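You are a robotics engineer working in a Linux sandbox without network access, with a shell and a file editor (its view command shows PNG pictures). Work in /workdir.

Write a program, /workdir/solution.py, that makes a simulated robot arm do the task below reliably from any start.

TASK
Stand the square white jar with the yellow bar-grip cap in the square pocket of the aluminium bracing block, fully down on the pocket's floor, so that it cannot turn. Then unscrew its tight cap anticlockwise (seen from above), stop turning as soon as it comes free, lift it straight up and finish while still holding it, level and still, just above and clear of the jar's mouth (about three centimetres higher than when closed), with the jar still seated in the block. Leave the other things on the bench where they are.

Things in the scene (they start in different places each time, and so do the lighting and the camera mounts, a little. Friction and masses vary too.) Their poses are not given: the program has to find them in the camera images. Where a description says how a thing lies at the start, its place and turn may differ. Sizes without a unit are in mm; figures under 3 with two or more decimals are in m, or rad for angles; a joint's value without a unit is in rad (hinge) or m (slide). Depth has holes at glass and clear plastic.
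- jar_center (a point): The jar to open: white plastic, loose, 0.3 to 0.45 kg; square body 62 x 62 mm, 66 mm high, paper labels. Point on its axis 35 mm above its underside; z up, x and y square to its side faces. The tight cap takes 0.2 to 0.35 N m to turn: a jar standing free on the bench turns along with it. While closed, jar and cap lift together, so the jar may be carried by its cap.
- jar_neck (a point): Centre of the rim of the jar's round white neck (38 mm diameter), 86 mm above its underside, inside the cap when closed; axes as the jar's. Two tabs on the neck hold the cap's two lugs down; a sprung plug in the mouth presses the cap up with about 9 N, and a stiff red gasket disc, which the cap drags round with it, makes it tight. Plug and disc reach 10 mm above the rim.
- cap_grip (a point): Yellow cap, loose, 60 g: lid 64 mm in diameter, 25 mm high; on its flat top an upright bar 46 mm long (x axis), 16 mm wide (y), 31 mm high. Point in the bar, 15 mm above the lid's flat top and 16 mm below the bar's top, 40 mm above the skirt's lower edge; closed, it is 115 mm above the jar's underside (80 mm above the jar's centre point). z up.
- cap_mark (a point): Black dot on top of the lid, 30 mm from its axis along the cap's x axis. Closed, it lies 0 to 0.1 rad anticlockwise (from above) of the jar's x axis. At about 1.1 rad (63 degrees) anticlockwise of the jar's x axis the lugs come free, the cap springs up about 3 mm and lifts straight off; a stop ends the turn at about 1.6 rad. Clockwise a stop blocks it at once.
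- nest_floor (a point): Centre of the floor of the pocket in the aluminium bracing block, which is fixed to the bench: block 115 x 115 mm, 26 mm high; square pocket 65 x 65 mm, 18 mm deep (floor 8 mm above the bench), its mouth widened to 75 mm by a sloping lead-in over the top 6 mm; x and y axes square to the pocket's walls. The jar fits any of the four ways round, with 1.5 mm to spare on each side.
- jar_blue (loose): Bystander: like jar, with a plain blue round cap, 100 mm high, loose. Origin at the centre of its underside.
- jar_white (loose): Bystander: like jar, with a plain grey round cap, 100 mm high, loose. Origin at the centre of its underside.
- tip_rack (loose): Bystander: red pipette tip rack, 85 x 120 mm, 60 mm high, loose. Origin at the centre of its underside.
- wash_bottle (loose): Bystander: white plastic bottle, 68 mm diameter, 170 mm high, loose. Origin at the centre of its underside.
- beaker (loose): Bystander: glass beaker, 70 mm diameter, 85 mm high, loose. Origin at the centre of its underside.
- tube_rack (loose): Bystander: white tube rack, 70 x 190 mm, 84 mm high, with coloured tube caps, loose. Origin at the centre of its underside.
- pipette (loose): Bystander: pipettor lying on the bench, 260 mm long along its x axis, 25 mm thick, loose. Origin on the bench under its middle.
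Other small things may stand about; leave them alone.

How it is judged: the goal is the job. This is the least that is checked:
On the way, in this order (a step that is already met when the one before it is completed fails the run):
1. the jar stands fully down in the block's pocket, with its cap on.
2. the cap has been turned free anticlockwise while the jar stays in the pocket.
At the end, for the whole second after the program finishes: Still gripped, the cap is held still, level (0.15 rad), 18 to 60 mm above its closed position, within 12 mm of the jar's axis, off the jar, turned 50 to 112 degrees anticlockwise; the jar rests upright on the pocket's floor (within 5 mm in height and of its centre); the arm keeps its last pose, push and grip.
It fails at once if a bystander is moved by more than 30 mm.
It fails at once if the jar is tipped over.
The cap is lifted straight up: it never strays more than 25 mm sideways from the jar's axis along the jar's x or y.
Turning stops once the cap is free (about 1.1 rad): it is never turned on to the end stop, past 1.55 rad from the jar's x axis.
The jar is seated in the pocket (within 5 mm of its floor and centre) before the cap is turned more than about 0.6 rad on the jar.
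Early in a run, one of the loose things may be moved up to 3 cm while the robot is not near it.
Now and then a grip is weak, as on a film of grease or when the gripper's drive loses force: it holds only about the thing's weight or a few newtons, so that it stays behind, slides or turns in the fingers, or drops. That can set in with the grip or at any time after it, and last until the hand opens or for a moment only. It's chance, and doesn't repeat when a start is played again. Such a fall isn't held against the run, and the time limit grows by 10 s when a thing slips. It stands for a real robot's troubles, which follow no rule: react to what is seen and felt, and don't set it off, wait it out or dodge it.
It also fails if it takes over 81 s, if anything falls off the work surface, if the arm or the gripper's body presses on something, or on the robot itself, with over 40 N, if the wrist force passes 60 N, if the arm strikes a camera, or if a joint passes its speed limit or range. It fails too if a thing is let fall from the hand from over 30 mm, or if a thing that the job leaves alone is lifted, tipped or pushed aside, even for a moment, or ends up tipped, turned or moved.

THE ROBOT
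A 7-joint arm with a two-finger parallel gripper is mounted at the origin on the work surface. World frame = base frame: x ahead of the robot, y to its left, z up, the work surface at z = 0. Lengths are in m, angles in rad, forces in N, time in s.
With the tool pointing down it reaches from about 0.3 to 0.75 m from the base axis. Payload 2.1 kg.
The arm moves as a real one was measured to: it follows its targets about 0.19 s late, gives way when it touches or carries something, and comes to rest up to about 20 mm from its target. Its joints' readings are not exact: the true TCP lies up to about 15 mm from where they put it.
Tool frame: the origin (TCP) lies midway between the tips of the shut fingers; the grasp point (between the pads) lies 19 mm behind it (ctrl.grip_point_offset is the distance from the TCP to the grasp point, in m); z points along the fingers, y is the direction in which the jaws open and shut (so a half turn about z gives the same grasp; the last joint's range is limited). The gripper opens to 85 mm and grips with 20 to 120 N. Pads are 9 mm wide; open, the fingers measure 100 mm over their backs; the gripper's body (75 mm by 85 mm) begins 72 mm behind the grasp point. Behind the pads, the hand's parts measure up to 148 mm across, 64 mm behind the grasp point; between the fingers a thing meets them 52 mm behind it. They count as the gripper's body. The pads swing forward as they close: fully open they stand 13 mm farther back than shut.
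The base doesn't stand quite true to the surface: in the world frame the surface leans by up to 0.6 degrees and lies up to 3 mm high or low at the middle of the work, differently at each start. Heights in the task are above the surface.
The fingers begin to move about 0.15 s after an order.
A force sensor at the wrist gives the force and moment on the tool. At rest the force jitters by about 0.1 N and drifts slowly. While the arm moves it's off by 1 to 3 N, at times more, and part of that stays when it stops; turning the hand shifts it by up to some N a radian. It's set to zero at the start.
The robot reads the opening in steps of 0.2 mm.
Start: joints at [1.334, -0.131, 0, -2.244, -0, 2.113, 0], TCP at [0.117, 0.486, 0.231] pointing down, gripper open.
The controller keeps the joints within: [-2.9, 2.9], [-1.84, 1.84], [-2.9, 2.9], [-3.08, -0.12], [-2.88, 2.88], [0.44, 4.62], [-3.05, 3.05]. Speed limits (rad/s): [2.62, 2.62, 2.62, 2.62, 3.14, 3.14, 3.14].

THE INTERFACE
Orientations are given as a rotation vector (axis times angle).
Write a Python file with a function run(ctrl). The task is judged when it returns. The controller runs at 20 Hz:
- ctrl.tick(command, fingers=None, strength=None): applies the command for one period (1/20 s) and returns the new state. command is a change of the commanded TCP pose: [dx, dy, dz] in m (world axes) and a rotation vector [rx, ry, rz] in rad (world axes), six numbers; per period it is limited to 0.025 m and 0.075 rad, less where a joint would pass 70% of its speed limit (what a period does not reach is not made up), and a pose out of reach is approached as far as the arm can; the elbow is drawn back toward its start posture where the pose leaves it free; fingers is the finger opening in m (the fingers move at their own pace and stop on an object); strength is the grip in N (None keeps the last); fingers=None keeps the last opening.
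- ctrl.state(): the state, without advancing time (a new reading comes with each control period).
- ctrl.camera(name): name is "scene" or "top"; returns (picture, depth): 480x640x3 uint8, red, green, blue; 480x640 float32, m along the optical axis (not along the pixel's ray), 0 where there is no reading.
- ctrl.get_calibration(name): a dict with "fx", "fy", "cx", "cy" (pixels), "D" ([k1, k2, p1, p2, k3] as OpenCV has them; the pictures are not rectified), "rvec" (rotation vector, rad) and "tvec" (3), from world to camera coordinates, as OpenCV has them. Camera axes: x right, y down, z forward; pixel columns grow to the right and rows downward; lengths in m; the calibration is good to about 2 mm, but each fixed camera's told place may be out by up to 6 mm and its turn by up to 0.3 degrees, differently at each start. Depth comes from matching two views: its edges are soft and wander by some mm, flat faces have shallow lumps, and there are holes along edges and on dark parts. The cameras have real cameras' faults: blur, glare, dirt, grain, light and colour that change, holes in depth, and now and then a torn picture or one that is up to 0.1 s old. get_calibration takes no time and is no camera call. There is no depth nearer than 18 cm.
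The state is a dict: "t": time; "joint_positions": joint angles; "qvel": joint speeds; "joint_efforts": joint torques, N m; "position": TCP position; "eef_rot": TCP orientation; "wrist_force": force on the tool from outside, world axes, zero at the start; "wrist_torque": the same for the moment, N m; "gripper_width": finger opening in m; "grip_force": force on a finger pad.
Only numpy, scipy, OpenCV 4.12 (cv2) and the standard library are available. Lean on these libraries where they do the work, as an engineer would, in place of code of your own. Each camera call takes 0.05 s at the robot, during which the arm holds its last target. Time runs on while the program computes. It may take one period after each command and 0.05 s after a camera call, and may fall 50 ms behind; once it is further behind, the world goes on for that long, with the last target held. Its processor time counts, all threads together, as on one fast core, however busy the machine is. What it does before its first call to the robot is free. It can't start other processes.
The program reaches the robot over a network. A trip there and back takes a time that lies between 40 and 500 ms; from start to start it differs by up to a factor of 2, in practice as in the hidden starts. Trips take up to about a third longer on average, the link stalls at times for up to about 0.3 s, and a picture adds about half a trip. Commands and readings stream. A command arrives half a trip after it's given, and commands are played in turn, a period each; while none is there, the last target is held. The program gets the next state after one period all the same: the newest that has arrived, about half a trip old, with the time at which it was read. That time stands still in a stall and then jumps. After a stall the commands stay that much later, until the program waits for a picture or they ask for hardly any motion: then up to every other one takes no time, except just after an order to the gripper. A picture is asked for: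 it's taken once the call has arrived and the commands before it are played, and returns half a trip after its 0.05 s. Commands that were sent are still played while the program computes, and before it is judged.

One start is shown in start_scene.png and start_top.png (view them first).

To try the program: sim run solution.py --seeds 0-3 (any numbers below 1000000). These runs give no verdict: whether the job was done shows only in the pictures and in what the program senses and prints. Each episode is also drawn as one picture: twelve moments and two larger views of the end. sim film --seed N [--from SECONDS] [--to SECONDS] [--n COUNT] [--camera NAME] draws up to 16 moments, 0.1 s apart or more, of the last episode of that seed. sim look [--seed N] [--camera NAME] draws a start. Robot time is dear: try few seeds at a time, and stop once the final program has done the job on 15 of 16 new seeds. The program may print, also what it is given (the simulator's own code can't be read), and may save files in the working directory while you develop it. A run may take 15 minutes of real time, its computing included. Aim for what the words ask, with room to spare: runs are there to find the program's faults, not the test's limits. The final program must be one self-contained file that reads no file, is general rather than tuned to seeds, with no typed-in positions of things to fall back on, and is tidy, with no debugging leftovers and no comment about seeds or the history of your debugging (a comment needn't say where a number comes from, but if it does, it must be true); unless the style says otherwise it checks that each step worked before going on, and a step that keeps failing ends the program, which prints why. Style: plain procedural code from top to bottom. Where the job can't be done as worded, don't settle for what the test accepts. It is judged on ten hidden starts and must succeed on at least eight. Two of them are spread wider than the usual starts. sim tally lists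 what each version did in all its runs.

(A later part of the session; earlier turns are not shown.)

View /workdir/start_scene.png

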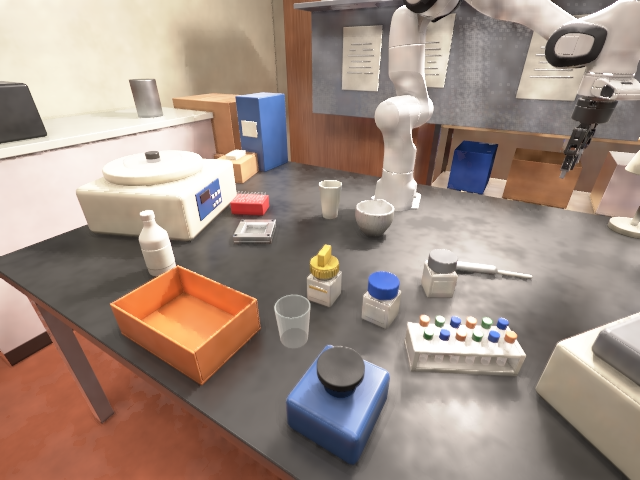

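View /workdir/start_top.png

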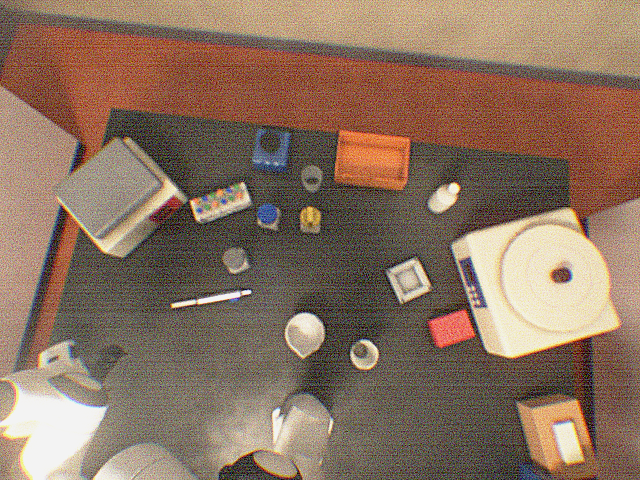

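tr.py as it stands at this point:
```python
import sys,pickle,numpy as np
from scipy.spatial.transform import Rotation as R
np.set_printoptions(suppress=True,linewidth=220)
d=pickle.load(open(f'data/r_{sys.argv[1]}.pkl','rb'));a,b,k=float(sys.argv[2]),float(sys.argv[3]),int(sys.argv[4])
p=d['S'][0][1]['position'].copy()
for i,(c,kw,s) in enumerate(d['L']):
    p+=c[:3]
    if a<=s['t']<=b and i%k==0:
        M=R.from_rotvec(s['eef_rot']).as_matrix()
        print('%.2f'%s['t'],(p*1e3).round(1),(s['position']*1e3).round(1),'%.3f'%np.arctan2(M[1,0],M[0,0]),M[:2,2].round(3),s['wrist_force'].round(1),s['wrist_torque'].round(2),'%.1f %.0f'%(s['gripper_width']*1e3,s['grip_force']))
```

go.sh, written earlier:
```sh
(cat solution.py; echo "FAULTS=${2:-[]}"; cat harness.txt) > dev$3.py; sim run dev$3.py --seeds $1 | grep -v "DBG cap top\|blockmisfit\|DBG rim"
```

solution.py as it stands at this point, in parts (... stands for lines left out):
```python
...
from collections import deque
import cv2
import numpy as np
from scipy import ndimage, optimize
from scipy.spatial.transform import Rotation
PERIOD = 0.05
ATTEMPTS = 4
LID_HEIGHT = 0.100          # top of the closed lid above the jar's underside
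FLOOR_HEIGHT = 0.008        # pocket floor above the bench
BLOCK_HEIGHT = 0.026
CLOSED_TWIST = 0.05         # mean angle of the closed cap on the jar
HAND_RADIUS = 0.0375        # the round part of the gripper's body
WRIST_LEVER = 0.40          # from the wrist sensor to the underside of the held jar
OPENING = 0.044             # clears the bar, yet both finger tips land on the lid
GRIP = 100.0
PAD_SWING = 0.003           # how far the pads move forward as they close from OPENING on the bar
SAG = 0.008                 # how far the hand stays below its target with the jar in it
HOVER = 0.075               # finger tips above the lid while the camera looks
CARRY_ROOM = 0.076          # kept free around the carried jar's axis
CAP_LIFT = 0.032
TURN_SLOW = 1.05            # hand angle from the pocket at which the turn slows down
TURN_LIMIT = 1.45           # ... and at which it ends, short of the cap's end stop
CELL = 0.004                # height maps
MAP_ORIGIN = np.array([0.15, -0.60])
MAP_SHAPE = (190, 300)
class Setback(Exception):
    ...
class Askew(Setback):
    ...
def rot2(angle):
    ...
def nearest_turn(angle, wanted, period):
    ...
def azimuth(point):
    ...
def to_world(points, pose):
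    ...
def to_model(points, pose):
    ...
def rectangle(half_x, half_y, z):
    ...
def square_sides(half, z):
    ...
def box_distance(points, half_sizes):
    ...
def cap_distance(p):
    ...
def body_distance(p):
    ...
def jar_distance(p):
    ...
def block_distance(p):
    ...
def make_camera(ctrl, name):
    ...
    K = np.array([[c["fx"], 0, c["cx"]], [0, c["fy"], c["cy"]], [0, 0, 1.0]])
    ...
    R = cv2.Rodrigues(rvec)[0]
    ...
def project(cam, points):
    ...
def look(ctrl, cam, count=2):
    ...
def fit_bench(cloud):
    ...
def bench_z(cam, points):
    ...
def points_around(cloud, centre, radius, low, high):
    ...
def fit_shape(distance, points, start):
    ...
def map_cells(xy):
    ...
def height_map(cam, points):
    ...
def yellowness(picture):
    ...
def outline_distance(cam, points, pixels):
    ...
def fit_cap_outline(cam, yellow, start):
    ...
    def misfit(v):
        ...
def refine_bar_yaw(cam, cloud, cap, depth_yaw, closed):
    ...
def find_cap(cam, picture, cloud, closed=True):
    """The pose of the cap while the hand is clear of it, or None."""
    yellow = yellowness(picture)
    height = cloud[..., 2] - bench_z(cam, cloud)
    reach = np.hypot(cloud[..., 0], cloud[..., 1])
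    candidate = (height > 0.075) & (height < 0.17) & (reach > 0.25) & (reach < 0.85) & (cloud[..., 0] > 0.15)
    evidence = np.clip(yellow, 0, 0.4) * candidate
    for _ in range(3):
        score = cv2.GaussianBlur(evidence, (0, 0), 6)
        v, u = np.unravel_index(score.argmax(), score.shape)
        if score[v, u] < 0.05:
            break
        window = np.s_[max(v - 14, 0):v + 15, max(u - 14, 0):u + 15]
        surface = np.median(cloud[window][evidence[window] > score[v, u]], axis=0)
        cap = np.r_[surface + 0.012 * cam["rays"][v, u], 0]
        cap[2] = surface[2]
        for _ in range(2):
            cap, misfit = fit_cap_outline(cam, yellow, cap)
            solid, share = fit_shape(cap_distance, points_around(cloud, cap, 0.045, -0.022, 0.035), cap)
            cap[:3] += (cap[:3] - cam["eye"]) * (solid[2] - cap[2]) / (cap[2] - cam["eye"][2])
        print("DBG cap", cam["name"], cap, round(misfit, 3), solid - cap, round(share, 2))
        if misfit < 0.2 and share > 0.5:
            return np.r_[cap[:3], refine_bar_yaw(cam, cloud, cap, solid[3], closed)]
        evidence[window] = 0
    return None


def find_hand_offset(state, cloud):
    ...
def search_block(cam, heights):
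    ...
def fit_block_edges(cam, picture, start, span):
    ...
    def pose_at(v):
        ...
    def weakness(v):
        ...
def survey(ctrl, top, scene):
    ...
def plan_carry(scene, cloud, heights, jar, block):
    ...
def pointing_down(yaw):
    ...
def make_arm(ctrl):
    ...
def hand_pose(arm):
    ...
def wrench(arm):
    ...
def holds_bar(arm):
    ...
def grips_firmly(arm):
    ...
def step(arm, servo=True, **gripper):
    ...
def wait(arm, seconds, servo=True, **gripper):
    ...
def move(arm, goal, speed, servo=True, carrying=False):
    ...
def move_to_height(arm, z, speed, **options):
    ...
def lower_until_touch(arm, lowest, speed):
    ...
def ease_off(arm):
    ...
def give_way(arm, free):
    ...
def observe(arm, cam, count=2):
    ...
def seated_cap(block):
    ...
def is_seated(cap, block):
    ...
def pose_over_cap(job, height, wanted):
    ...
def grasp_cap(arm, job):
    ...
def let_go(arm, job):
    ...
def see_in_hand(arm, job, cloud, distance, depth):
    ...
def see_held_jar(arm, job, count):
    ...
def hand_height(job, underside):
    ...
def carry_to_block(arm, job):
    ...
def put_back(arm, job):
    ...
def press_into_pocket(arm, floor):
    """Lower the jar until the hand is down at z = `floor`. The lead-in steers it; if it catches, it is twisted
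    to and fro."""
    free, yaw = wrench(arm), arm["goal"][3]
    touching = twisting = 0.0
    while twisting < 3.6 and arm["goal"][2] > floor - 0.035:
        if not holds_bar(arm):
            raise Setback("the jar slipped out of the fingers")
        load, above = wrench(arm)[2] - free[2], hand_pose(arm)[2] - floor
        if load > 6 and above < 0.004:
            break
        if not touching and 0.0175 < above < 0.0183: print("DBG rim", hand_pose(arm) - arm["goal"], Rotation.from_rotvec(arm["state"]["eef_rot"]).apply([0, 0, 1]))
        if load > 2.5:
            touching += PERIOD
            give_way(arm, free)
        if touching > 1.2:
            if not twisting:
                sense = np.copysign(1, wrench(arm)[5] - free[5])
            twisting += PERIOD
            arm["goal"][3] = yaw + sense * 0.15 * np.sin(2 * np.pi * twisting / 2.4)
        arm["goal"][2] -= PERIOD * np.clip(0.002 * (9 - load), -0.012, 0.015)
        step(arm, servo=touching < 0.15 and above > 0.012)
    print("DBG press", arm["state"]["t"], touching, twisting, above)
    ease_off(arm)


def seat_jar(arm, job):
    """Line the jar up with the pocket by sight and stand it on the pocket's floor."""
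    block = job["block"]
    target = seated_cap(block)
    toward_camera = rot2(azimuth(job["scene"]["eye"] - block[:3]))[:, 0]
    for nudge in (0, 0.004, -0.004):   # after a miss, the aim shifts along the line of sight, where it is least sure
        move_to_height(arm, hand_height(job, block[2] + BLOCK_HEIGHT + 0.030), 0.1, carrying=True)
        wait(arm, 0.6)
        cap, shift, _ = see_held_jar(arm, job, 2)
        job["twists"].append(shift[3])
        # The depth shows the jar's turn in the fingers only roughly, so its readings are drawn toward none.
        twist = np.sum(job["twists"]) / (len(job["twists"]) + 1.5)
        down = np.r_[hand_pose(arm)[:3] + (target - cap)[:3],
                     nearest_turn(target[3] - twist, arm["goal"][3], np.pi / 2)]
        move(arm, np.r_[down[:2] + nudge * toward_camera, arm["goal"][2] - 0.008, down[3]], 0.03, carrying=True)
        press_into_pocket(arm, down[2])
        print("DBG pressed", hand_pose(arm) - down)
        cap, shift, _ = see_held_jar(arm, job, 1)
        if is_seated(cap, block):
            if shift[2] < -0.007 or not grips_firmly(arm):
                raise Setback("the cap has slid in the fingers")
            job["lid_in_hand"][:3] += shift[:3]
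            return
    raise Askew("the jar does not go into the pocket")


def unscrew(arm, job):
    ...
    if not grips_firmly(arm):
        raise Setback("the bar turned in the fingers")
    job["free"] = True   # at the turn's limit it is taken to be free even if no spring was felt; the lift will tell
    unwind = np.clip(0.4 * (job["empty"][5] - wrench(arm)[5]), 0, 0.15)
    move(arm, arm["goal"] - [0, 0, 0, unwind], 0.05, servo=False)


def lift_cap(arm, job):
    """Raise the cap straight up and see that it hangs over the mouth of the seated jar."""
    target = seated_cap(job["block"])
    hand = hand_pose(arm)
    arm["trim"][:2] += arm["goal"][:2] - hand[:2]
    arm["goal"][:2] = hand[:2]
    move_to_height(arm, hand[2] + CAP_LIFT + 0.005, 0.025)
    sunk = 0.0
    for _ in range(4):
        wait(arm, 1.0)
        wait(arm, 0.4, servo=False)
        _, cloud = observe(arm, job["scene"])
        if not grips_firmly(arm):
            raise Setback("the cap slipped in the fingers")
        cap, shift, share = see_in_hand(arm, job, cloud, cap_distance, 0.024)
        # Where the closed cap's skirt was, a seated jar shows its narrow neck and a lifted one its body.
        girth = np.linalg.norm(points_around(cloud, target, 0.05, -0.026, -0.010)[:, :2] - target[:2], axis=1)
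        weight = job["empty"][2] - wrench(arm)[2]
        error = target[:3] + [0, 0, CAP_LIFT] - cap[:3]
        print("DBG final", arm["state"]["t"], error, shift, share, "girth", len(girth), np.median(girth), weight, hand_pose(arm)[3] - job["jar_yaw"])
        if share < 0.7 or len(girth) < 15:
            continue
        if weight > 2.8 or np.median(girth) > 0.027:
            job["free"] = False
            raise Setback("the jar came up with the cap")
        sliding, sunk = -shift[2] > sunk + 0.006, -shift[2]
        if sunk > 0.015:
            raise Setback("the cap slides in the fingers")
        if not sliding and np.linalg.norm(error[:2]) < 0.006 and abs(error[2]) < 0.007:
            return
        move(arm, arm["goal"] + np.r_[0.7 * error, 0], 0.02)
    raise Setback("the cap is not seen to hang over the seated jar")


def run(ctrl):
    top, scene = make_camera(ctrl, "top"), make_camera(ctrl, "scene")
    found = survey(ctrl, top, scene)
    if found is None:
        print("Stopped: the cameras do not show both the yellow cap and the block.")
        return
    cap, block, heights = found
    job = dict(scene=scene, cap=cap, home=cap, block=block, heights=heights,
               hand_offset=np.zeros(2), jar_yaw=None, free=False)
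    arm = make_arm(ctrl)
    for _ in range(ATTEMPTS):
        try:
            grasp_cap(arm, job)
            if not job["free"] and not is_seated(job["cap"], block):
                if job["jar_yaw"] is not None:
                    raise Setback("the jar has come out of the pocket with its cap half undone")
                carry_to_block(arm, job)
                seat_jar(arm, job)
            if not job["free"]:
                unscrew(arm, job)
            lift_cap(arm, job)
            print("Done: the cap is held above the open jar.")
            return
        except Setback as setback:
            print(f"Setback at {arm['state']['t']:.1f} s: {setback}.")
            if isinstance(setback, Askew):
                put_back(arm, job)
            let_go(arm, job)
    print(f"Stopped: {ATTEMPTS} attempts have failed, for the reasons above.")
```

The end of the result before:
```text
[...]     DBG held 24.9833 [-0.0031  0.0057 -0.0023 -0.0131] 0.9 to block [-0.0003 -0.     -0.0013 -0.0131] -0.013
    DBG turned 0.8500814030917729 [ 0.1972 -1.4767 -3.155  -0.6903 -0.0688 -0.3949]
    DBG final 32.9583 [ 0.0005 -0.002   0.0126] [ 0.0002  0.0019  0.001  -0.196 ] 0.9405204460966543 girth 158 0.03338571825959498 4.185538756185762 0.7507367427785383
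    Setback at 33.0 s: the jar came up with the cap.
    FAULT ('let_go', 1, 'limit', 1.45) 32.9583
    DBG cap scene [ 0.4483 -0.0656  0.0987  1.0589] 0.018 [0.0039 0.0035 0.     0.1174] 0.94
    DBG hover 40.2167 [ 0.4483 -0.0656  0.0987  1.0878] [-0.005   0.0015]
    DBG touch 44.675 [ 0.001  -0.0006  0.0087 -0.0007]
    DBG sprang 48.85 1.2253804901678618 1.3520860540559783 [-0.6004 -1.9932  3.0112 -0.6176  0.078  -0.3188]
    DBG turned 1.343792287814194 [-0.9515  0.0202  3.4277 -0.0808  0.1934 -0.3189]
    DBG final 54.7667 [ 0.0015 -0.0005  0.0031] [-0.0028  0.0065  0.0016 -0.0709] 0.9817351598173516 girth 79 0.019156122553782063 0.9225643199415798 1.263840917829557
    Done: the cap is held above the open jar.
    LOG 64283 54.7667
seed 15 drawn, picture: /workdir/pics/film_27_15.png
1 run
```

```bash
cd /workdir; sim film --seed 3 --from 17.5 --to 21.5 --n 12; sim film --seed 11 --from 18.4 --to 21.5 --n 12
```

View /workdir/pics/film_25_3.png

View /workdir/pics/film_26_11.png

```text
picture: /workdir/pics/part_0_3.png
picture: /workdir/pics/part_1_11.png
```

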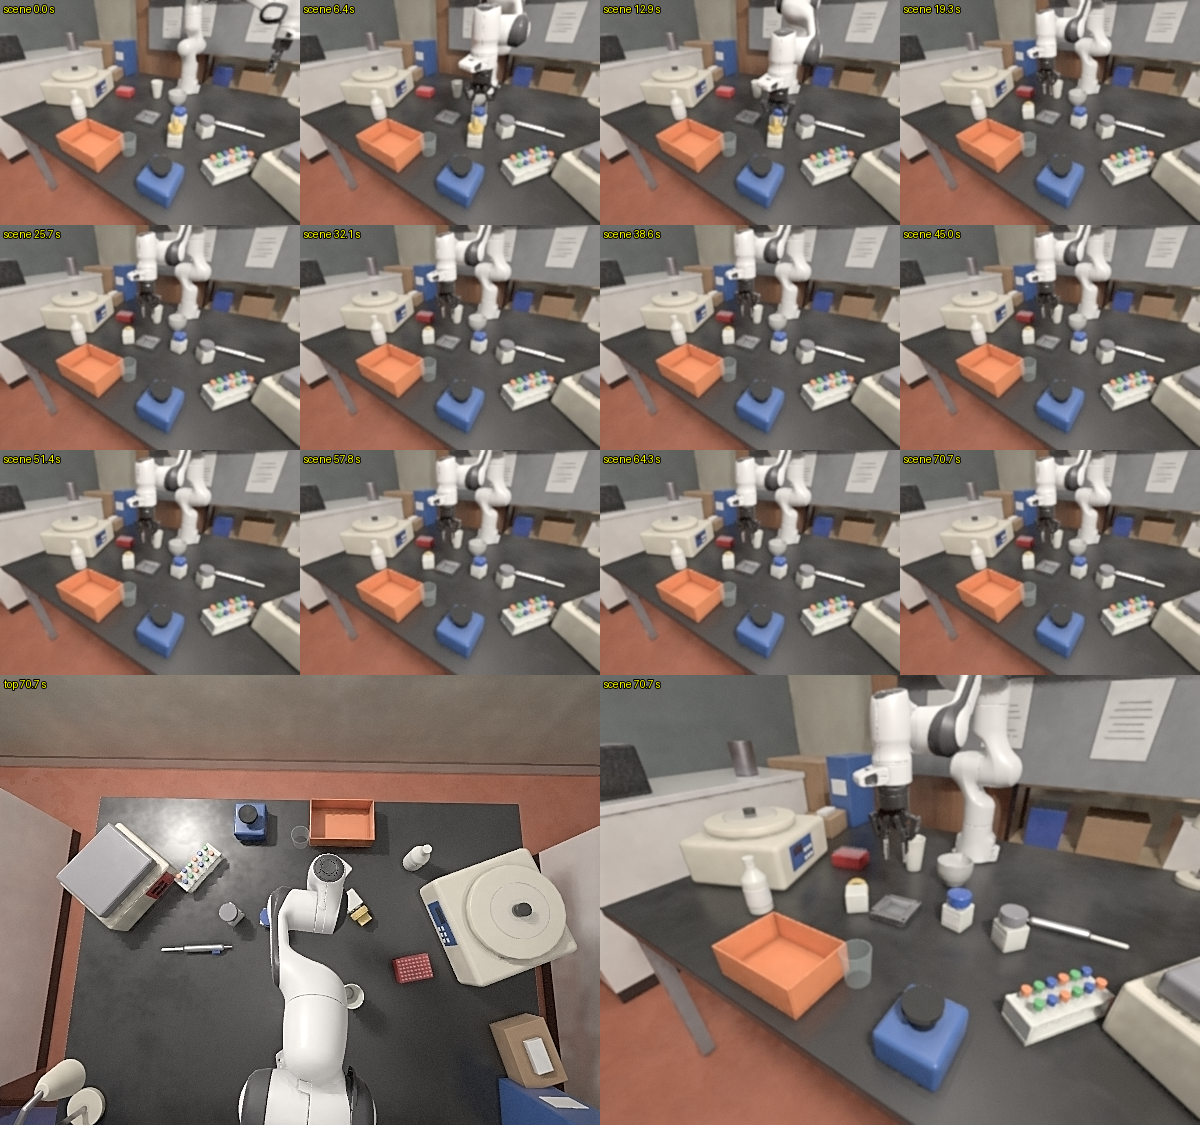

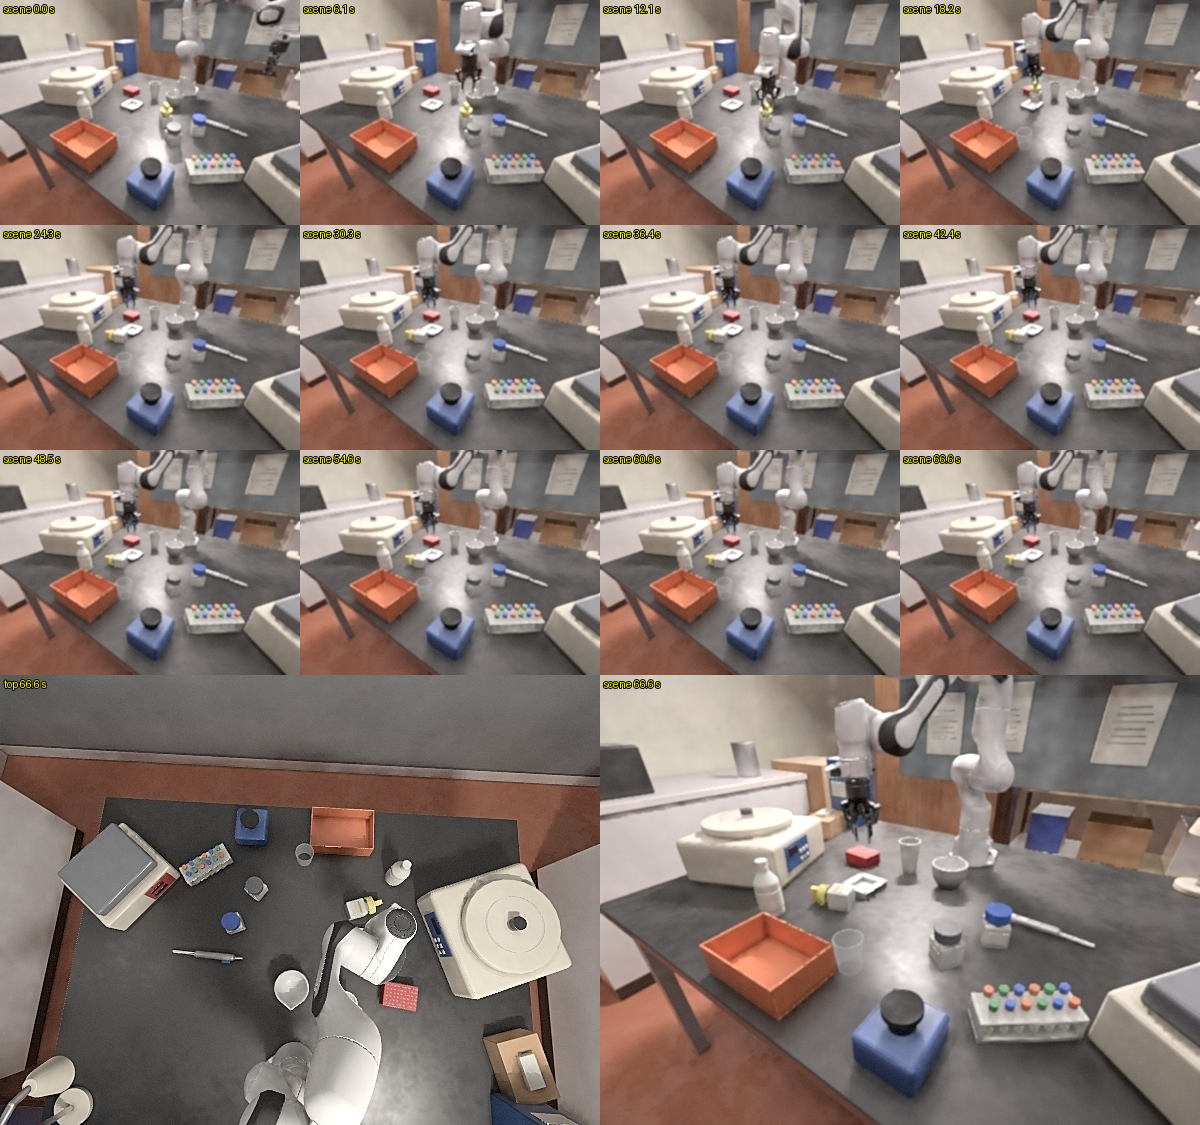

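View /workdir/pics/part_1_11.png

```bash
cd /workdir; rm -f data/r_18229.pkl data/r_38223.pkl; python3 tr.py 18882 18 19.4 1; sim tally
```

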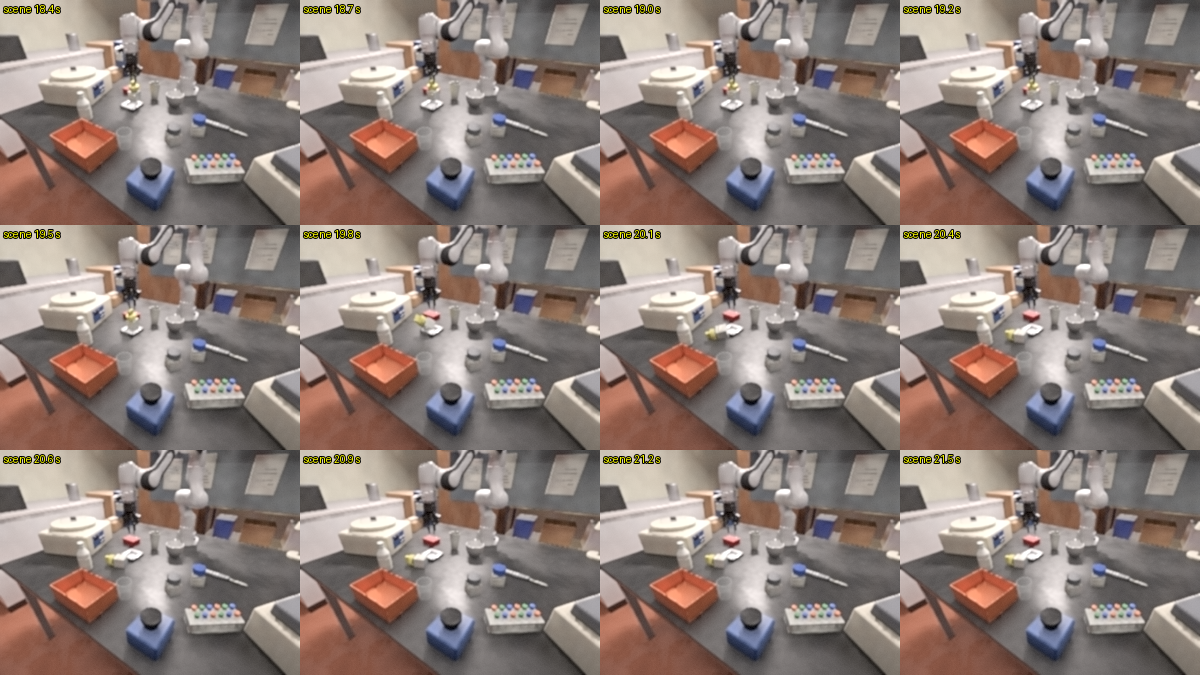

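```text
18.03 [519.1 -71.7 172.6] [514.2 -71.8 162.4] -0.108 [-0.007 -0.014] [ 0.2  1.4 -4. ] [ 0.07 -0.06 -0.01] 12.7 98
18.07 [519.3 -71.8 172.6] [514.1 -71.9 162.3] -0.108 [-0.008 -0.014] [ 0.3  1.2 -4. ] [ 0.09 -0.06 -0.01] 12.7 98
18.13 [519.4 -71.8 172.6] [514.  -72.2 162. ] -0.108 [-0.008 -0.014] [ 0.3  1.2 -4.1] [ 0.08 -0.06 -0.01] 12.7 98
18.15 [519.6 -71.8 172.6] [514.  -72.3 162. ] -0.108 [-0.008 -0.014] [ 0.4  1.2 -4. ] [ 0.05 -0.06 -0.01] 12.7 98
19.19 [519.8 -71.9 172.4] [514.3 -73.2 162.1] -0.107 [-0.007 -0.01 ] [ 0.3  1.2 -4.3] [ 0.05 -0.06 -0.03] 12.0 103
19.26 [520.1 -72.2 171.8] [514.3 -73.2 162. ] -0.107 [-0.007 -0.01 ] [ 0.2  1.1 -4.3] [ 0.06 -0.07 -0.02] 12.0 103
19.31 [520.4 -72.7 170.9] [514.3 -73.2 162. ] -0.107 [-0.007 -0.01 ] [ 0.1  1.1 -4.3] [ 0.06 -0.07 -0.02] 12.0 103
19.35 [520.7 -73.3 169.8] [514.3 -73.2 162. ] -0.107 [-0.007 -0.01 ] [ 0.2  1.2 -4.1] [ 0.05 -0.08 -0.01] 12.0 103
version 1, cap.py: 6 runs, on seeds 0-5; peak wrist force 0 N, highest fall 0 mm, largest shift of a thing to be left alone 0 mm
version 2, ex1.py: 2 runs, on seeds 0-1; peak wrist force 14 N, highest fall 0 mm, largest shift of a thing to be left alone 0 mm
version 3, dev.py: 3 runs, on seeds 0-2; peak wrist force 12 N, highest fall 1 mm, largest shift of a thing to be left alone 0 mm
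version 4, dev.py: 4 runs, on seeds 1,3-5; peak wrist force 9 N, highest fall 0 mm, largest shift of a thing to be left alone 0 mm
version 5, dev.py: 8 runs, on seeds 10-17; peak wrist force 10 N, highest fall 1 mm, largest shift of a thing to be left alone 0 mm
version 6, dev.py: 1 runs, on seeds 10; peak wrist force 8 N, highest fall 0 mm, largest shift of a thing to be left alone 0 mm
version 7, dev.py: 1 runs, on seeds 3; peak wrist force 9 N, highest fall 11 mm, largest shift of a thing to be left alone 0 mm
version 8, dev.py: 1 runs, on seeds 11; peak wrist force 8 N, highest fall 20 mm, largest shift of a thing to be left alone 0 mm
version 9, dev.py: 1 runs, on seeds 15; peak wrist force 9 N, highest fall 0 mm, largest shift of a thing to be left alone 0 mm
The program as it stands hasn't run.
```

```bash
cd /workdir; python3 - <<'E'
import re
s=open('solution.py').read()
def rep(a,b):
    global s
    assert s.count(a)==1,a
    s=s.replace(a,b)
rep("BLOCK_HEIGHT + 0.030)","BLOCK_HEIGHT + 0.023)")
rep("-0.012, 0.015)","-0.012, 0.012)")
rep("misfit < 0.2 and","misfit < 0.16 and")
rep("score[v, u] < 0.05","score[v, u] < 0.08")
rep('''        if not sliding and np.linalg.norm(error[:2]) < 0.006 and abs(error[2]) < 0.007:
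            return
''','''        if not sliding and np.linalg.norm(error[:2]) < 0.006 and abs(error[2]) < 0.007:
            return cap[2] - target[2], np.linalg.norm(error[:2])
''')
rep('''see that it hangs over the mouth of the seated jar."""''','''see that it hangs over the mouth of the seated jar.
    Gives its height above the closed position and its distance from the pocket's axis."""''')
rep('''            lift_cap(arm, job)
            print("Done: the cap is held above the open jar.")
''','''            height, aside = lift_cap(arm, job)
            print(f"Done: the cap is held {1000 * height:.0f} mm up and {1000 * aside:.0f} mm off the axis, "
                  f"the hand turned {hand_pose(arm)[3] - job['jar_yaw']:.2f} rad from the pocket.")
''')
open('dbg_src.py','w').write(s)
open('solution.py','w').write(''.join(l for l in s.splitlines(True) if 'DBG' not in l))
h=open('harness.txt').read().replace("S=S,cal","S=S[:30],cal");open('harness.txt','w').write(h)
E
sed -i 's/cat solution.py/cat dbg_src.py/' go.sh
bash go.sh 11 "[('carry_to_block',48,.03),('lift_cap',30,.03)]";  bash go.sh 12 "[('seat_jar',45,.018)]"; sed -n '/moving the arm/,$p' solution.py
```

```text
seed 11: stopped at 81.00 s: out of time (81.0 s, 2.07 s of it while the program computed)
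  peaks (forces smoothed over 0.04 s; joint_speed as a share of its limit): {'wrist_N': 9.14, 'joint_speed': 0.47}
  printed:
    DBG cap scene [0.4947 0.0791 0.0971 0.955 ] 0.066 [-0.0006 -0.0028  0.     -0.0869] 0.97
    DBG block [ 0.4322 -0.213  -0.0009 -0.0081] [ 0.0002 -0.0025  0.      0.0082] [ 0.      0.      0.0001 -0.0104] [-0.001   0.0006  0.      0.    ]
    DBG cap scene [0.4945 0.0792 0.0971 0.9641] 0.069 [-0.0012 -0.0021  0.      0.0101] 0.98
    DBG hover 7.3 [0.4945 0.0792 0.0971 0.9002] [-0.0008 -0.0032]
    DBG touch 12.175 [ 0.0003  0.      0.0028 -0.0004]
    DBG held 14.9667 [-0.007   0.0028 -0.0009  0.0275] 0.91 to block [0.0544 0.2968 0.0001 0.8873] -0.683
    DBG plan [array([ 0.4322, -0.213 ])] 0.059000000000000004
    FAULT ('carry_to_block', 48, 0.03) 16.325
    Setback at 20.5 s: the jar slipped out of the fingers.
    DBG cap scene [0.4832 0.0651 0.0979 0.8359] 0.065 [-0.002  -0.0019  0.     -0.0196] 0.98
    DBG hover 24.0167 [0.4832 0.0651 0.0979 0.819 ] [ 0.001  -0.0024]
    DBG cap scene [0.4834 0.065  0.0975 0.8315] 0.075 [-0.0021 -0.0009  0.      0.0578] 0.97
    DBG hover 29.55 [0.4834 0.065  0.0975 0.8263] [-0.0013 -0.0022]
    DBG touch 34.6417 [ 0.0004  0.      0.0019 -0.0003]
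    Setback at 36.7 s: the fingers have no firm hold on the bar.
    DBG cap scene [0.4826 0.0691 0.0978 0.8607] 0.076 [-0.002  -0.0028  0.      0.0079] 0.97
    DBG hover 46.425 [0.4826 0.0691 0.0978 0.8142] [-0.001  -0.0023]
    DBG touch 51.5417 [ 0.0004 -0.0001  0.0018 -0.0001]
    DBG held 54.4833 [-0.0069  0.0016 -0.0008  0.1292] 0.94 to block [0.0423 0.2846 0.0011 0.9042] -0.667
    DBG plan [array([ 0.4322, -0.213 ])] 0.059000000000000004
    DBG held 59.7417 [-0.0052  0.0073  0.0023  0.0397] 0.89 to block [-0.011   0.0131  0.0437  0.0556] 0.056
    DBG press 64.5333 0.49999999999999994 0.0 0.0031062446653621623
    DBG pressed [ 0.0009 -0.0012  0.0024 -0.0063]
    DBG held 65.7667 [-0.0057  0.005   0.      0.0258] 0.89 to block [ 0.0005 -0.0039  0.0004 -0.0296] -0.03
    DBG sprang 70.45 1.1856716797876896 1.3217555817908093 [-2.2033  1.4453  3.3638  0.4177  0.6328 -0.3208]
    DBG turned 1.3008396935642965 [-1.7252  1.2347  3.3438  0.3695  0.5692 -0.3187]
    FAULT ('lift_cap', 30, 0.03) 73.2167
    Setback at 76.5 s: the cap slipped in the fingers.
    DBG cap scene [ 0.4346 -0.2112  0.1091  1.112 ] 0.063 [-0.0004 -0.0015  0.     -0.045 ] 0.81
    DBG hover 80.175 [ 0.4346 -0.2112  0.1091  1.1053] [ 0.0001 -0.0017]
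seed 11 drawn, picture: /workdir/pics/film_28_11.png
1 run
seed 12: ran (53.26 s, 1.84 s of it while the program computed)
  peaks (forces smoothed over 0.04 s; joint_speed as a share of its limit): {'wrist_N': 9.91, 'joint_speed': 0.22}
  printed:
    DBG cap scene [0.6559 0.2139 0.0964 1.7802] 0.017 [0.001  0.0005 0.     0.0476] 0.98
    DBG block [ 0.5332 -0.2688 -0.0013  0.2421] [-0.0044 -0.0005  0.      0.0198] [ 0.      0.     -0.0006  0.    ] [ 0.0005  0.      0.     -0.0244]
    DBG cap scene [0.6558 0.2138 0.0963 1.7816] 0.018 [0.0011 0.001  0.     0.0553] 0.96
    DBG hover 8.1917 [0.6558 0.2138 0.0963 1.8514] [-0.0048  0.0017]
    DBG touch 12.6917 [ 0.     -0.      0.01   -0.0005]
    DBG held 15.4667 [-0.0043 -0.0006 -0.0009 -0.0269] 0.99 to block [ 0.1197  0.4828 -0.0038 -1.6086] -0.038
    DBG plan [array([ 0.6125, -0.0323]), array([ 0.5332, -0.2688])] 0.059000000000000004
    DBG held 22.1917 [0.0003 0.0042 0.0016 0.0142] 0.95 to block [-0.0033  0.0078  0.0425 -1.5475] 0.023
    FAULT ('seat_jar', 45, 0.018) 23.4167
    DBG press 28.2083 4.149999999999993 2.9999999999999973 -0.0006165200233373969
    DBG pressed [ 0.0048 -0.0046 -0.0007  0.118 ]
    DBG held 29.2333 [-0.0024  0.0101 -0.0007 -0.1843] 0.89 to block [ 0.0022  0.0013 -0.0029 -1.6265] -0.056
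    Setback at 29.2 s: the cap has slid in the fingers.
    DBG cap scene [ 0.5283 -0.2731  0.1064  1.8928] 0.011 [0.0064 0.0046 0.     0.0163] 0.97
    DBG hover 35.675 [ 0.5283 -0.2731  0.1064  1.8786] [-0.0035  0.0007]
    DBG touch 40.5167 [ 0.0005 -0.0009  0.0078 -0.0064]
    DBG sprang 45.8583 1.16659308984932 1.303225550727579 [ 0.4068  0.7661  2.3533  0.1374 -0.0831 -0.3256]
    DBG turned 1.2859170497017165 [-2.6141  0.472   2.2369 -0.0285  0.7332 -0.288 ]
    DBG final 51.725 [ 0.0025 -0.0037  0.001 ] [ -0.0035   0.0067   0.0014 -18.2538] 0.961352657004831 girth 74 0.01935810091133688 0.6458869570124317 1.225905232982383
    Done: the cap is held 31 mm up and 4 mm off the axis, the hand turned 1.23 rad from the pocket.
    LOG 58101 51.725
seed 12 drawn, picture: /workdir/pics/film_29_12.png
1 run
# ---------------------------------------------------------------- moving the arm

def pointing_down(yaw):
    return Rotation.from_euler("xz", [np.pi, yaw])


def make_arm(ctrl):
    state = ctrl.state()
    rotation = Rotation.from_rotvec(state["eef_rot"])
    goal = np.r_[state["position"], azimuth(rotation.apply([1, 0, 0]))]
    return dict(ctrl=ctrl, state=state, goal=goal, trim=np.zeros(6), sent=(goal[:3].copy(), rotation),
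                goals=deque([goal.copy()], 20), wrenches=deque([np.zeros(6)], 4))


def hand_pose(arm):
    yaw = azimuth(Rotation.from_rotvec(arm["state"]["eef_rot"]).apply([1, 0, 0]))
    return np.r_[arm["state"]["position"], nearest_turn(yaw, arm["goal"][3], 2 * np.pi)]


def wrench(arm):
    return np.mean(arm["wrenches"], axis=0)


def holds_bar(arm):
    return 0.005 < arm["state"]["gripper_width"] < 0.020


def grips_firmly(arm):
    return holds_bar(arm) and arm["state"]["grip_force"] > 0.5 * GRIP


def step(arm, servo=True, **gripper):
    """One period toward the goal. With `servo`, the trim works off the sideways and angular error that
    joint friction leaves; as the readings come late, any of the last second's goals counts as met."""
    if servo:
        pose = hand_pose(arm)
        error = np.clip(pose, np.min(arm["goals"], axis=0), np.max(arm["goals"], axis=0)) - pose
        tilt = np.cross(Rotation.from_rotvec(arm["state"]["eef_rot"]).apply([0, 0, 1]), [0, 0, -1])
        limit = np.array([0.02, 0.02, 0, 0.05, 0.05, 0.05])
        arm["trim"] = np.clip(arm["trim"] + 0.9 * PERIOD * np.r_[error[:3], tilt[:2], error[3]], -limit, limit)
    position = arm["goal"][:3] + arm["trim"][:3]
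    rotation = Rotation.from_rotvec(arm["trim"][3:]) * pointing_down(arm["goal"][3])
    command = np.r_[position - arm["sent"][0], (rotation * arm["sent"][1].inv()).as_rotvec()]
    arm["state"] = arm["ctrl"].tick(command, **gripper)
    arm["sent"] = (position, rotation)
    arm["goals"].append(arm["goal"].copy())
    arm["wrenches"].append(np.r_[arm["state"]["wrist_force"], arm["state"]["wrist_torque"]])


def wait(arm, seconds, servo=True, **gripper):
    for _ in range(round(seconds / PERIOD)):
        step(arm, servo, **gripper)


def move(arm, goal, speed, servo=True, carrying=False):
    """A smooth straight move with the given peak speed."""
    start, change = arm["goal"], goal - arm["goal"]
    seconds = np.pi / 2 * max(np.linalg.norm(change[:3]) / speed, abs(change[3]) / 1.2, 0.3)
    for phase in np.linspace(0, np.pi, int(seconds / PERIOD) + 2)[1:]:
        arm["goal"] = start + change * (1 - np.cos(phase)) / 2
        step(arm, servo)
        if carrying and arm["state"]["gripper_width"] < 0.005:
            raise Setback("the jar slipped out of the fingers")


def move_to_height(arm, z, speed, **options):
    move(arm, np.r_[arm["goal"][:2], z, arm["goal"][3]], speed, **options)


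def lower_until_touch(arm, lowest, speed):
    """Go down until the hand meets something, and ease off again. Tells whether it met something."""
    free = wrench(arm)
    while arm["goal"][2] > lowest:
        arm["goal"][2] -= speed * PERIOD
        step(arm)
        if wrench(arm)[2] - free[2] > 3.5:
            ease_off(arm)
            return True
    return False


def ease_off(arm):
    """Take the push out of a contact. Within the joints' friction, the hand stays where it is."""
    move_to_height(arm, hand_pose(arm)[2] + 0.006, 0.06, servo=False)


def give_way(arm, free):
    """Shift the goal along a sideways push on the held jar. The moment shows it better than the force does."""
    moment = wrench(arm)[3:] - free[3:]
    push = np.array([-moment[1], moment[0]]) / WRIST_LEVER
    arm["goal"][:2] += 0.0015 * PERIOD * np.clip(push - np.clip(push, -0.7, 0.7), -6, 6)


def observe(arm, cam, count=2):
    picture, cloud = look(arm["ctrl"], cam, count)
    arm["state"] = arm["ctrl"].state()
    return picture, cloud


# ---------------------------------------------------------------- the steps of the job

def seated_cap(block):
    """Where the closed cap is when the jar stands on the pocket's floor."""
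    return block + [0, 0, FLOOR_HEIGHT + LID_HEIGHT, CLOSED_TWIST]


def is_seated(cap, block):
    error = cap - seated_cap(block)
    return np.linalg.norm(error[:2]) < 0.010 and -0.006 < error[2] < 0.007


def pose_over_cap(job, height, wanted):
    """The hand's pose above the cap, the way round that is nearer to the yaw `wanted`."""
    cap = job["cap"]
    return np.r_[cap[:2] - job["hand_offset"], cap[2] + height, nearest_turn(cap[3], wanted, np.pi)]


def grasp_cap(arm, job):
    """Hover over the cap, see how the hand stands to it, feel for the lid and close on the bar."""
    step(arm, fingers=OPENING, strength=GRIP)
    # This way round leaves the last joint room for the turn.
    yaw = azimuth(job["cap"]) - 0.3 if job["jar_yaw"] is None else job["jar_yaw"] + 0.7
    for _ in range(4):
        if np.linalg.norm(job["cap"][:2] - arm["goal"][:2]) > 0.1:
            move(arm, pose_over_cap(job, HOVER + 0.035, yaw), 0.4)
        move(arm, pose_over_cap(job, HOVER, yaw), 0.12)
        wait(arm, 0.5)
        picture, cloud = observe(arm, job["scene"])
        cap = find_cap(job["scene"], picture, cloud, closed=job["jar_yaw"] is None)
        offset = find_hand_offset(arm["state"], cloud)
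        if cap is not None and offset is not None:
            job.update(cap=cap, hand_offset=offset)
            if np.linalg.norm(cap[:2] - offset - arm["goal"][:2]) < 0.06:
                break
    else:
        raise Setback("the camera does not show the cap under the hand")
    job["empty"] = wrench(arm)

    if job["jar_yaw"] is None and not is_seated(cap, job["block"]):
        yaw = arm["goal"][3]   # the room is made on the way to the block
    move(arm, pose_over_cap(job, HOVER - 0.015, yaw), 0.06)
    move(arm, pose_over_cap(job, 0.022, yaw), 0.04)
    if not lower_until_touch(arm, cap[2] - 0.035, 0.014):
        raise Setback("the fingers did not meet the lid")
    job["lid_in_hand"] = np.r_[cap[:3] - hand_pose(arm)[:3] - [0, 0, PAD_SWING], 0]
    wait(arm, 1.0, servo=False, fingers=0.0)
    for _ in range(20):
        if grips_firmly(arm):
            return
        step(arm, servo=False)
    raise Setback("the fingers have no firm hold on the bar")


def let_go(arm, job):
    """Set down whatever is still in the hand, open it and draw it up clear of the bar."""
    if holds_bar(arm):
        lower_until_touch(arm, arm["goal"][2] - 0.12, 0.015)
    wait(arm, 0.8, servo=False, fingers=OPENING)
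    move_to_height(arm, max(job["cap"][2] + HOVER + 0.015, arm["goal"][2]), 0.1)
    job["cap"] = np.r_[arm["goal"][:2] + job["hand_offset"], job["cap"][2], arm["goal"][3]]


def see_in_hand(arm, job, cloud, distance, depth):
    """Fit a shape that hangs from the fingers, down to `depth` below the lid.
    Gives the cap's pose, that pose less the one it was grasped in, and the share of points explained."""
    expected = hand_pose(arm) + job["lid_in_hand"]
    fits = []
    for sunk in (0, 0.012, 0.024):
        start = expected - [0, 0, sunk, 0]
        fits.append(fit_shape(distance, points_around(cloud, start, 0.055, -depth, 0.003), start))
    cap, share = max(fits, key=lambda fit: fit[1])
    return cap, cap - expected, share


def see_held_jar(arm, job, count):
    """The pose of the cap of the jar in the hand, how it has shifted in the fingers, and the camera's points."""
    for _ in range(2):
        _, cloud = observe(arm, job["scene"], count)
        if not holds_bar(arm):
            raise Setback("the jar slipped out of the fingers")
        cap, shift, share = see_in_hand(arm, job, cloud, jar_distance, 0.078)
        if share > 0.7:
            return cap, shift, cloud
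    raise Askew("the jar does not hang upright in the hand")


def hand_height(job, underside):
    """The height to ask of the hand for the held jar's underside to be at z = `underside`."""
    return underside + LID_HEIGHT - job["lid_in_hand"][2] + SAG


def carry_to_block(arm, job):
    """Raise the jar a little to see that it comes along, then take it over the block."""
    scene, block = job["scene"], job["block"]
    move_to_height(arm, arm["goal"][2] + 0.022, 0.04, carrying=True)
    wait(arm, 0.3)
    cap, shift, cloud = see_held_jar(arm, job, 1)
    if shift[2] < -0.005 or not grips_firmly(arm):
        raise Setback("the jar slides in the fingers")
    job["twists"] = [shift[3]]

    corners, height = plan_carry(scene, cloud, job["heights"], cap, block)
    z = hand_height(job, max(block[2], bench_z(scene, cap)) + height)
    roomy = np.clip(arm["goal"][3], azimuth(block) - 1.5, azimuth(block) + 0.1)
    yaw = nearest_turn(seated_cap(block)[3], roomy, np.pi / 2)
    move_to_height(arm, z, 0.12, carrying=True)
    wait(arm, 0.2)
    for corner in corners:
        move(arm, np.r_[corner - job["lid_in_hand"][:2], z, yaw], 0.22, carrying=True)


def put_back(arm, job):
    """Take the jar back over the place where it first stood, where it can stand up straight again."""
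    above = job["home"][:2] - job["lid_in_hand"][:2]
    if np.linalg.norm(above - arm["goal"][:2]) > 0.04:
        move_to_height(arm, hand_height(job, 0.14), 0.15)
        move(arm, np.r_[above, arm["goal"][2:]], 0.25)
        move_to_height(arm, hand_height(job, 0.035), 0.12)


def press_into_pocket(arm, floor):
    """Lower the jar until the hand is down at z = `floor`. The lead-in steers it; if it catches, it is twisted
    to and fro."""
    free, yaw = wrench(arm), arm["goal"][3]
    touching = twisting = 0.0
    while twisting < 3.6 and arm["goal"][2] > floor - 0.035:
        if not holds_bar(arm):
            raise Setback("the jar slipped out of the fingers")
        load, above = wrench(arm)[2] - free[2], hand_pose(arm)[2] - floor
        if load > 6 and above < 0.004:
            break
        if load > 2.5:
            touching += PERIOD
            give_way(arm, free)
        if touching > 1.2:
            if not twisting:
                sense = np.copysign(1, wrench(arm)[5] - free[5])
            twisting += PERIOD
            arm["goal"][3] = yaw + sense * 0.15 * np.sin(2 * np.pi * twisting / 2.4)
        arm["goal"][2] -= PERIOD * np.clip(0.002 * (9 - load), -0.012, 0.012)
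        step(arm, servo=touching < 0.15 and above > 0.012)
    ease_off(arm)


def seat_jar(arm, job):
    """Line the jar up with the pocket by sight and stand it on the pocket's floor."""
    block = job["block"]
    target = seated_cap(block)
    toward_camera = rot2(azimuth(job["scene"]["eye"] - block[:3]))[:, 0]
    for nudge in (0, 0.004, -0.004):   # after a miss, the aim shifts along the line of sight, where it is least sure
        move_to_height(arm, hand_height(job, block[2] + BLOCK_HEIGHT + 0.023), 0.1, carrying=True)
        wait(arm, 0.6)
        cap, shift, _ = see_held_jar(arm, job, 2)
        job["twists"].append(shift[3])
        # The depth shows the jar's turn in the fingers only roughly, so its readings are drawn toward none.
        twist = np.sum(job["twists"]) / (len(job["twists"]) + 1.5)
        down = np.r_[hand_pose(arm)[:3] + (target - cap)[:3],
                     nearest_turn(target[3] - twist, arm["goal"][3], np.pi / 2)]
        move(arm, np.r_[down[:2] + nudge * toward_camera, arm["goal"][2] - 0.008, down[3]], 0.03, carrying=True)
        press_into_pocket(arm, down[2])
        cap, shift, _ = see_held_jar(arm, job, 1)
        if is_seated(cap, block):
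            if shift[2] < -0.007 or not grips_firmly(arm):
                raise Setback("the cap has slid in the fingers")
            job["lid_in_hand"][:3] += shift[:3]
            return
    raise Askew("the jar does not go into the pocket")


def unscrew(arm, job):
    """Turn the cap anticlockwise until it springs up, then take the twist out of the fingers."""
    if job["jar_yaw"] is None:
        job["jar_yaw"] = nearest_turn(job["block"][3], hand_pose(arm)[3], np.pi / 2)
    ease_off(arm)
    end = job["jar_yaw"] + TURN_LIMIT
    # The plug shows mostly as a rise of the hand and partly as a push on it.
    lifts = deque(maxlen=14)
    while arm["goal"][3] < end:
        slow = arm["goal"][3] - job["jar_yaw"] > TURN_SLOW
        arm["goal"][3] += (0.15 if slow else 0.45) * PERIOD
        give_way(arm, job["empty"])
        step(arm, servo=False)
        if not holds_bar(arm):
            raise Setback("the bar turned in the fingers")
        lifts.append(hand_pose(arm)[2] + 0.0003 * wrench(arm)[2])
        if not job["free"] and hand_pose(arm)[3] - job["jar_yaw"] > 0.85 and lifts[-1] - min(lifts) > 0.0018:
            job["free"] = True
            end = min(end, arm["goal"][3] + 0.04)
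    wait(arm, 0.5, servo=False)
    if not grips_firmly(arm):
        raise Setback("the bar turned in the fingers")
    job["free"] = True   # at the turn's limit it is taken to be free even if no spring was felt; the lift will tell
    unwind = np.clip(0.4 * (job["empty"][5] - wrench(arm)[5]), 0, 0.15)
    move(arm, arm["goal"] - [0, 0, 0, unwind], 0.05, servo=False)


def lift_cap(arm, job):
    """Raise the cap straight up and see that it hangs over the mouth of the seated jar.
    Gives its height above the closed position and its distance from the pocket's axis."""
    target = seated_cap(job["block"])
    hand = hand_pose(arm)
    arm["trim"][:2] += arm["goal"][:2] - hand[:2]
    arm["goal"][:2] = hand[:2]
    move_to_height(arm, hand[2] + CAP_LIFT + 0.005, 0.025)
    sunk = 0.0
    for _ in range(4):
        wait(arm, 1.0)
        wait(arm, 0.4, servo=False)
        _, cloud = observe(arm, job["scene"])
        if not grips_firmly(arm):
            raise Setback("the cap slipped in the fingers")
        cap, shift, share = see_in_hand(arm, job, cloud, cap_distance, 0.024)
        # Where the closed cap's skirt was, a seated jar shows its narrow neck and a lifted one its body.
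        girth = np.linalg.norm(points_around(cloud, target, 0.05, -0.026, -0.010)[:, :2] - target[:2], axis=1)
        weight = job["empty"][2] - wrench(arm)[2]
        error = target[:3] + [0, 0, CAP_LIFT] - cap[:3]
        if share < 0.7 or len(girth) < 15:
            continue
        if weight > 2.8 or np.median(girth) > 0.027:
            job["free"] = False
            raise Setback("the jar came up with the cap")
        sliding, sunk = -shift[2] > sunk + 0.006, -shift[2]
        if sunk > 0.015:
            raise Setback("the cap slides in the fingers")
        if not sliding and np.linalg.norm(error[:2]) < 0.006 and abs(error[2]) < 0.007:
            return cap[2] - target[2], np.linalg.norm(error[:2])
        move(arm, arm["goal"] + np.r_[0.7 * error, 0], 0.02)
    raise Setback("the cap is not seen to hang over the seated jar")


def run(ctrl):
    top, scene = make_camera(ctrl, "top"), make_camera(ctrl, "scene")
    found = survey(ctrl, top, scene)
    if found is None:
        print("Stopped: the cameras do not show both the yellow cap and the block.")
        return
    cap, block, heights = found
    job = dict(scene=scene, cap=cap, home=cap, block=block, heights=heights,
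               hand_offset=np.zeros(2), jar_yaw=None, free=False)
    arm = make_arm(ctrl)
    for _ in range(ATTEMPTS):
        try:
            grasp_cap(arm, job)
            if not job["free"] and not is_seated(job["cap"], block):
                if job["jar_yaw"] is not None:
                    raise Setback("the jar has come out of the pocket with its cap half undone")
                carry_to_block(arm, job)
                seat_jar(arm, job)
            if not job["free"]:
                unscrew(arm, job)
            height, aside = lift_cap(arm, job)
            print(f"Done: the cap is held {1000 * height:.0f} mm up and {1000 * aside:.0f} mm off the axis, "
                  f"the hand turned {hand_pose(arm)[3] - job['jar_yaw']:.2f} rad from the pocket.")
            return
        except Setback as setback:
            print(f"Setback at {arm['state']['t']:.1f} s: {setback}.")
            if isinstance(setback, Askew):
                put_back(arm, job)
            let_go(arm, job)
    print(f"Stopped: {ATTEMPTS} attempts have failed, for the reasons above.")
```

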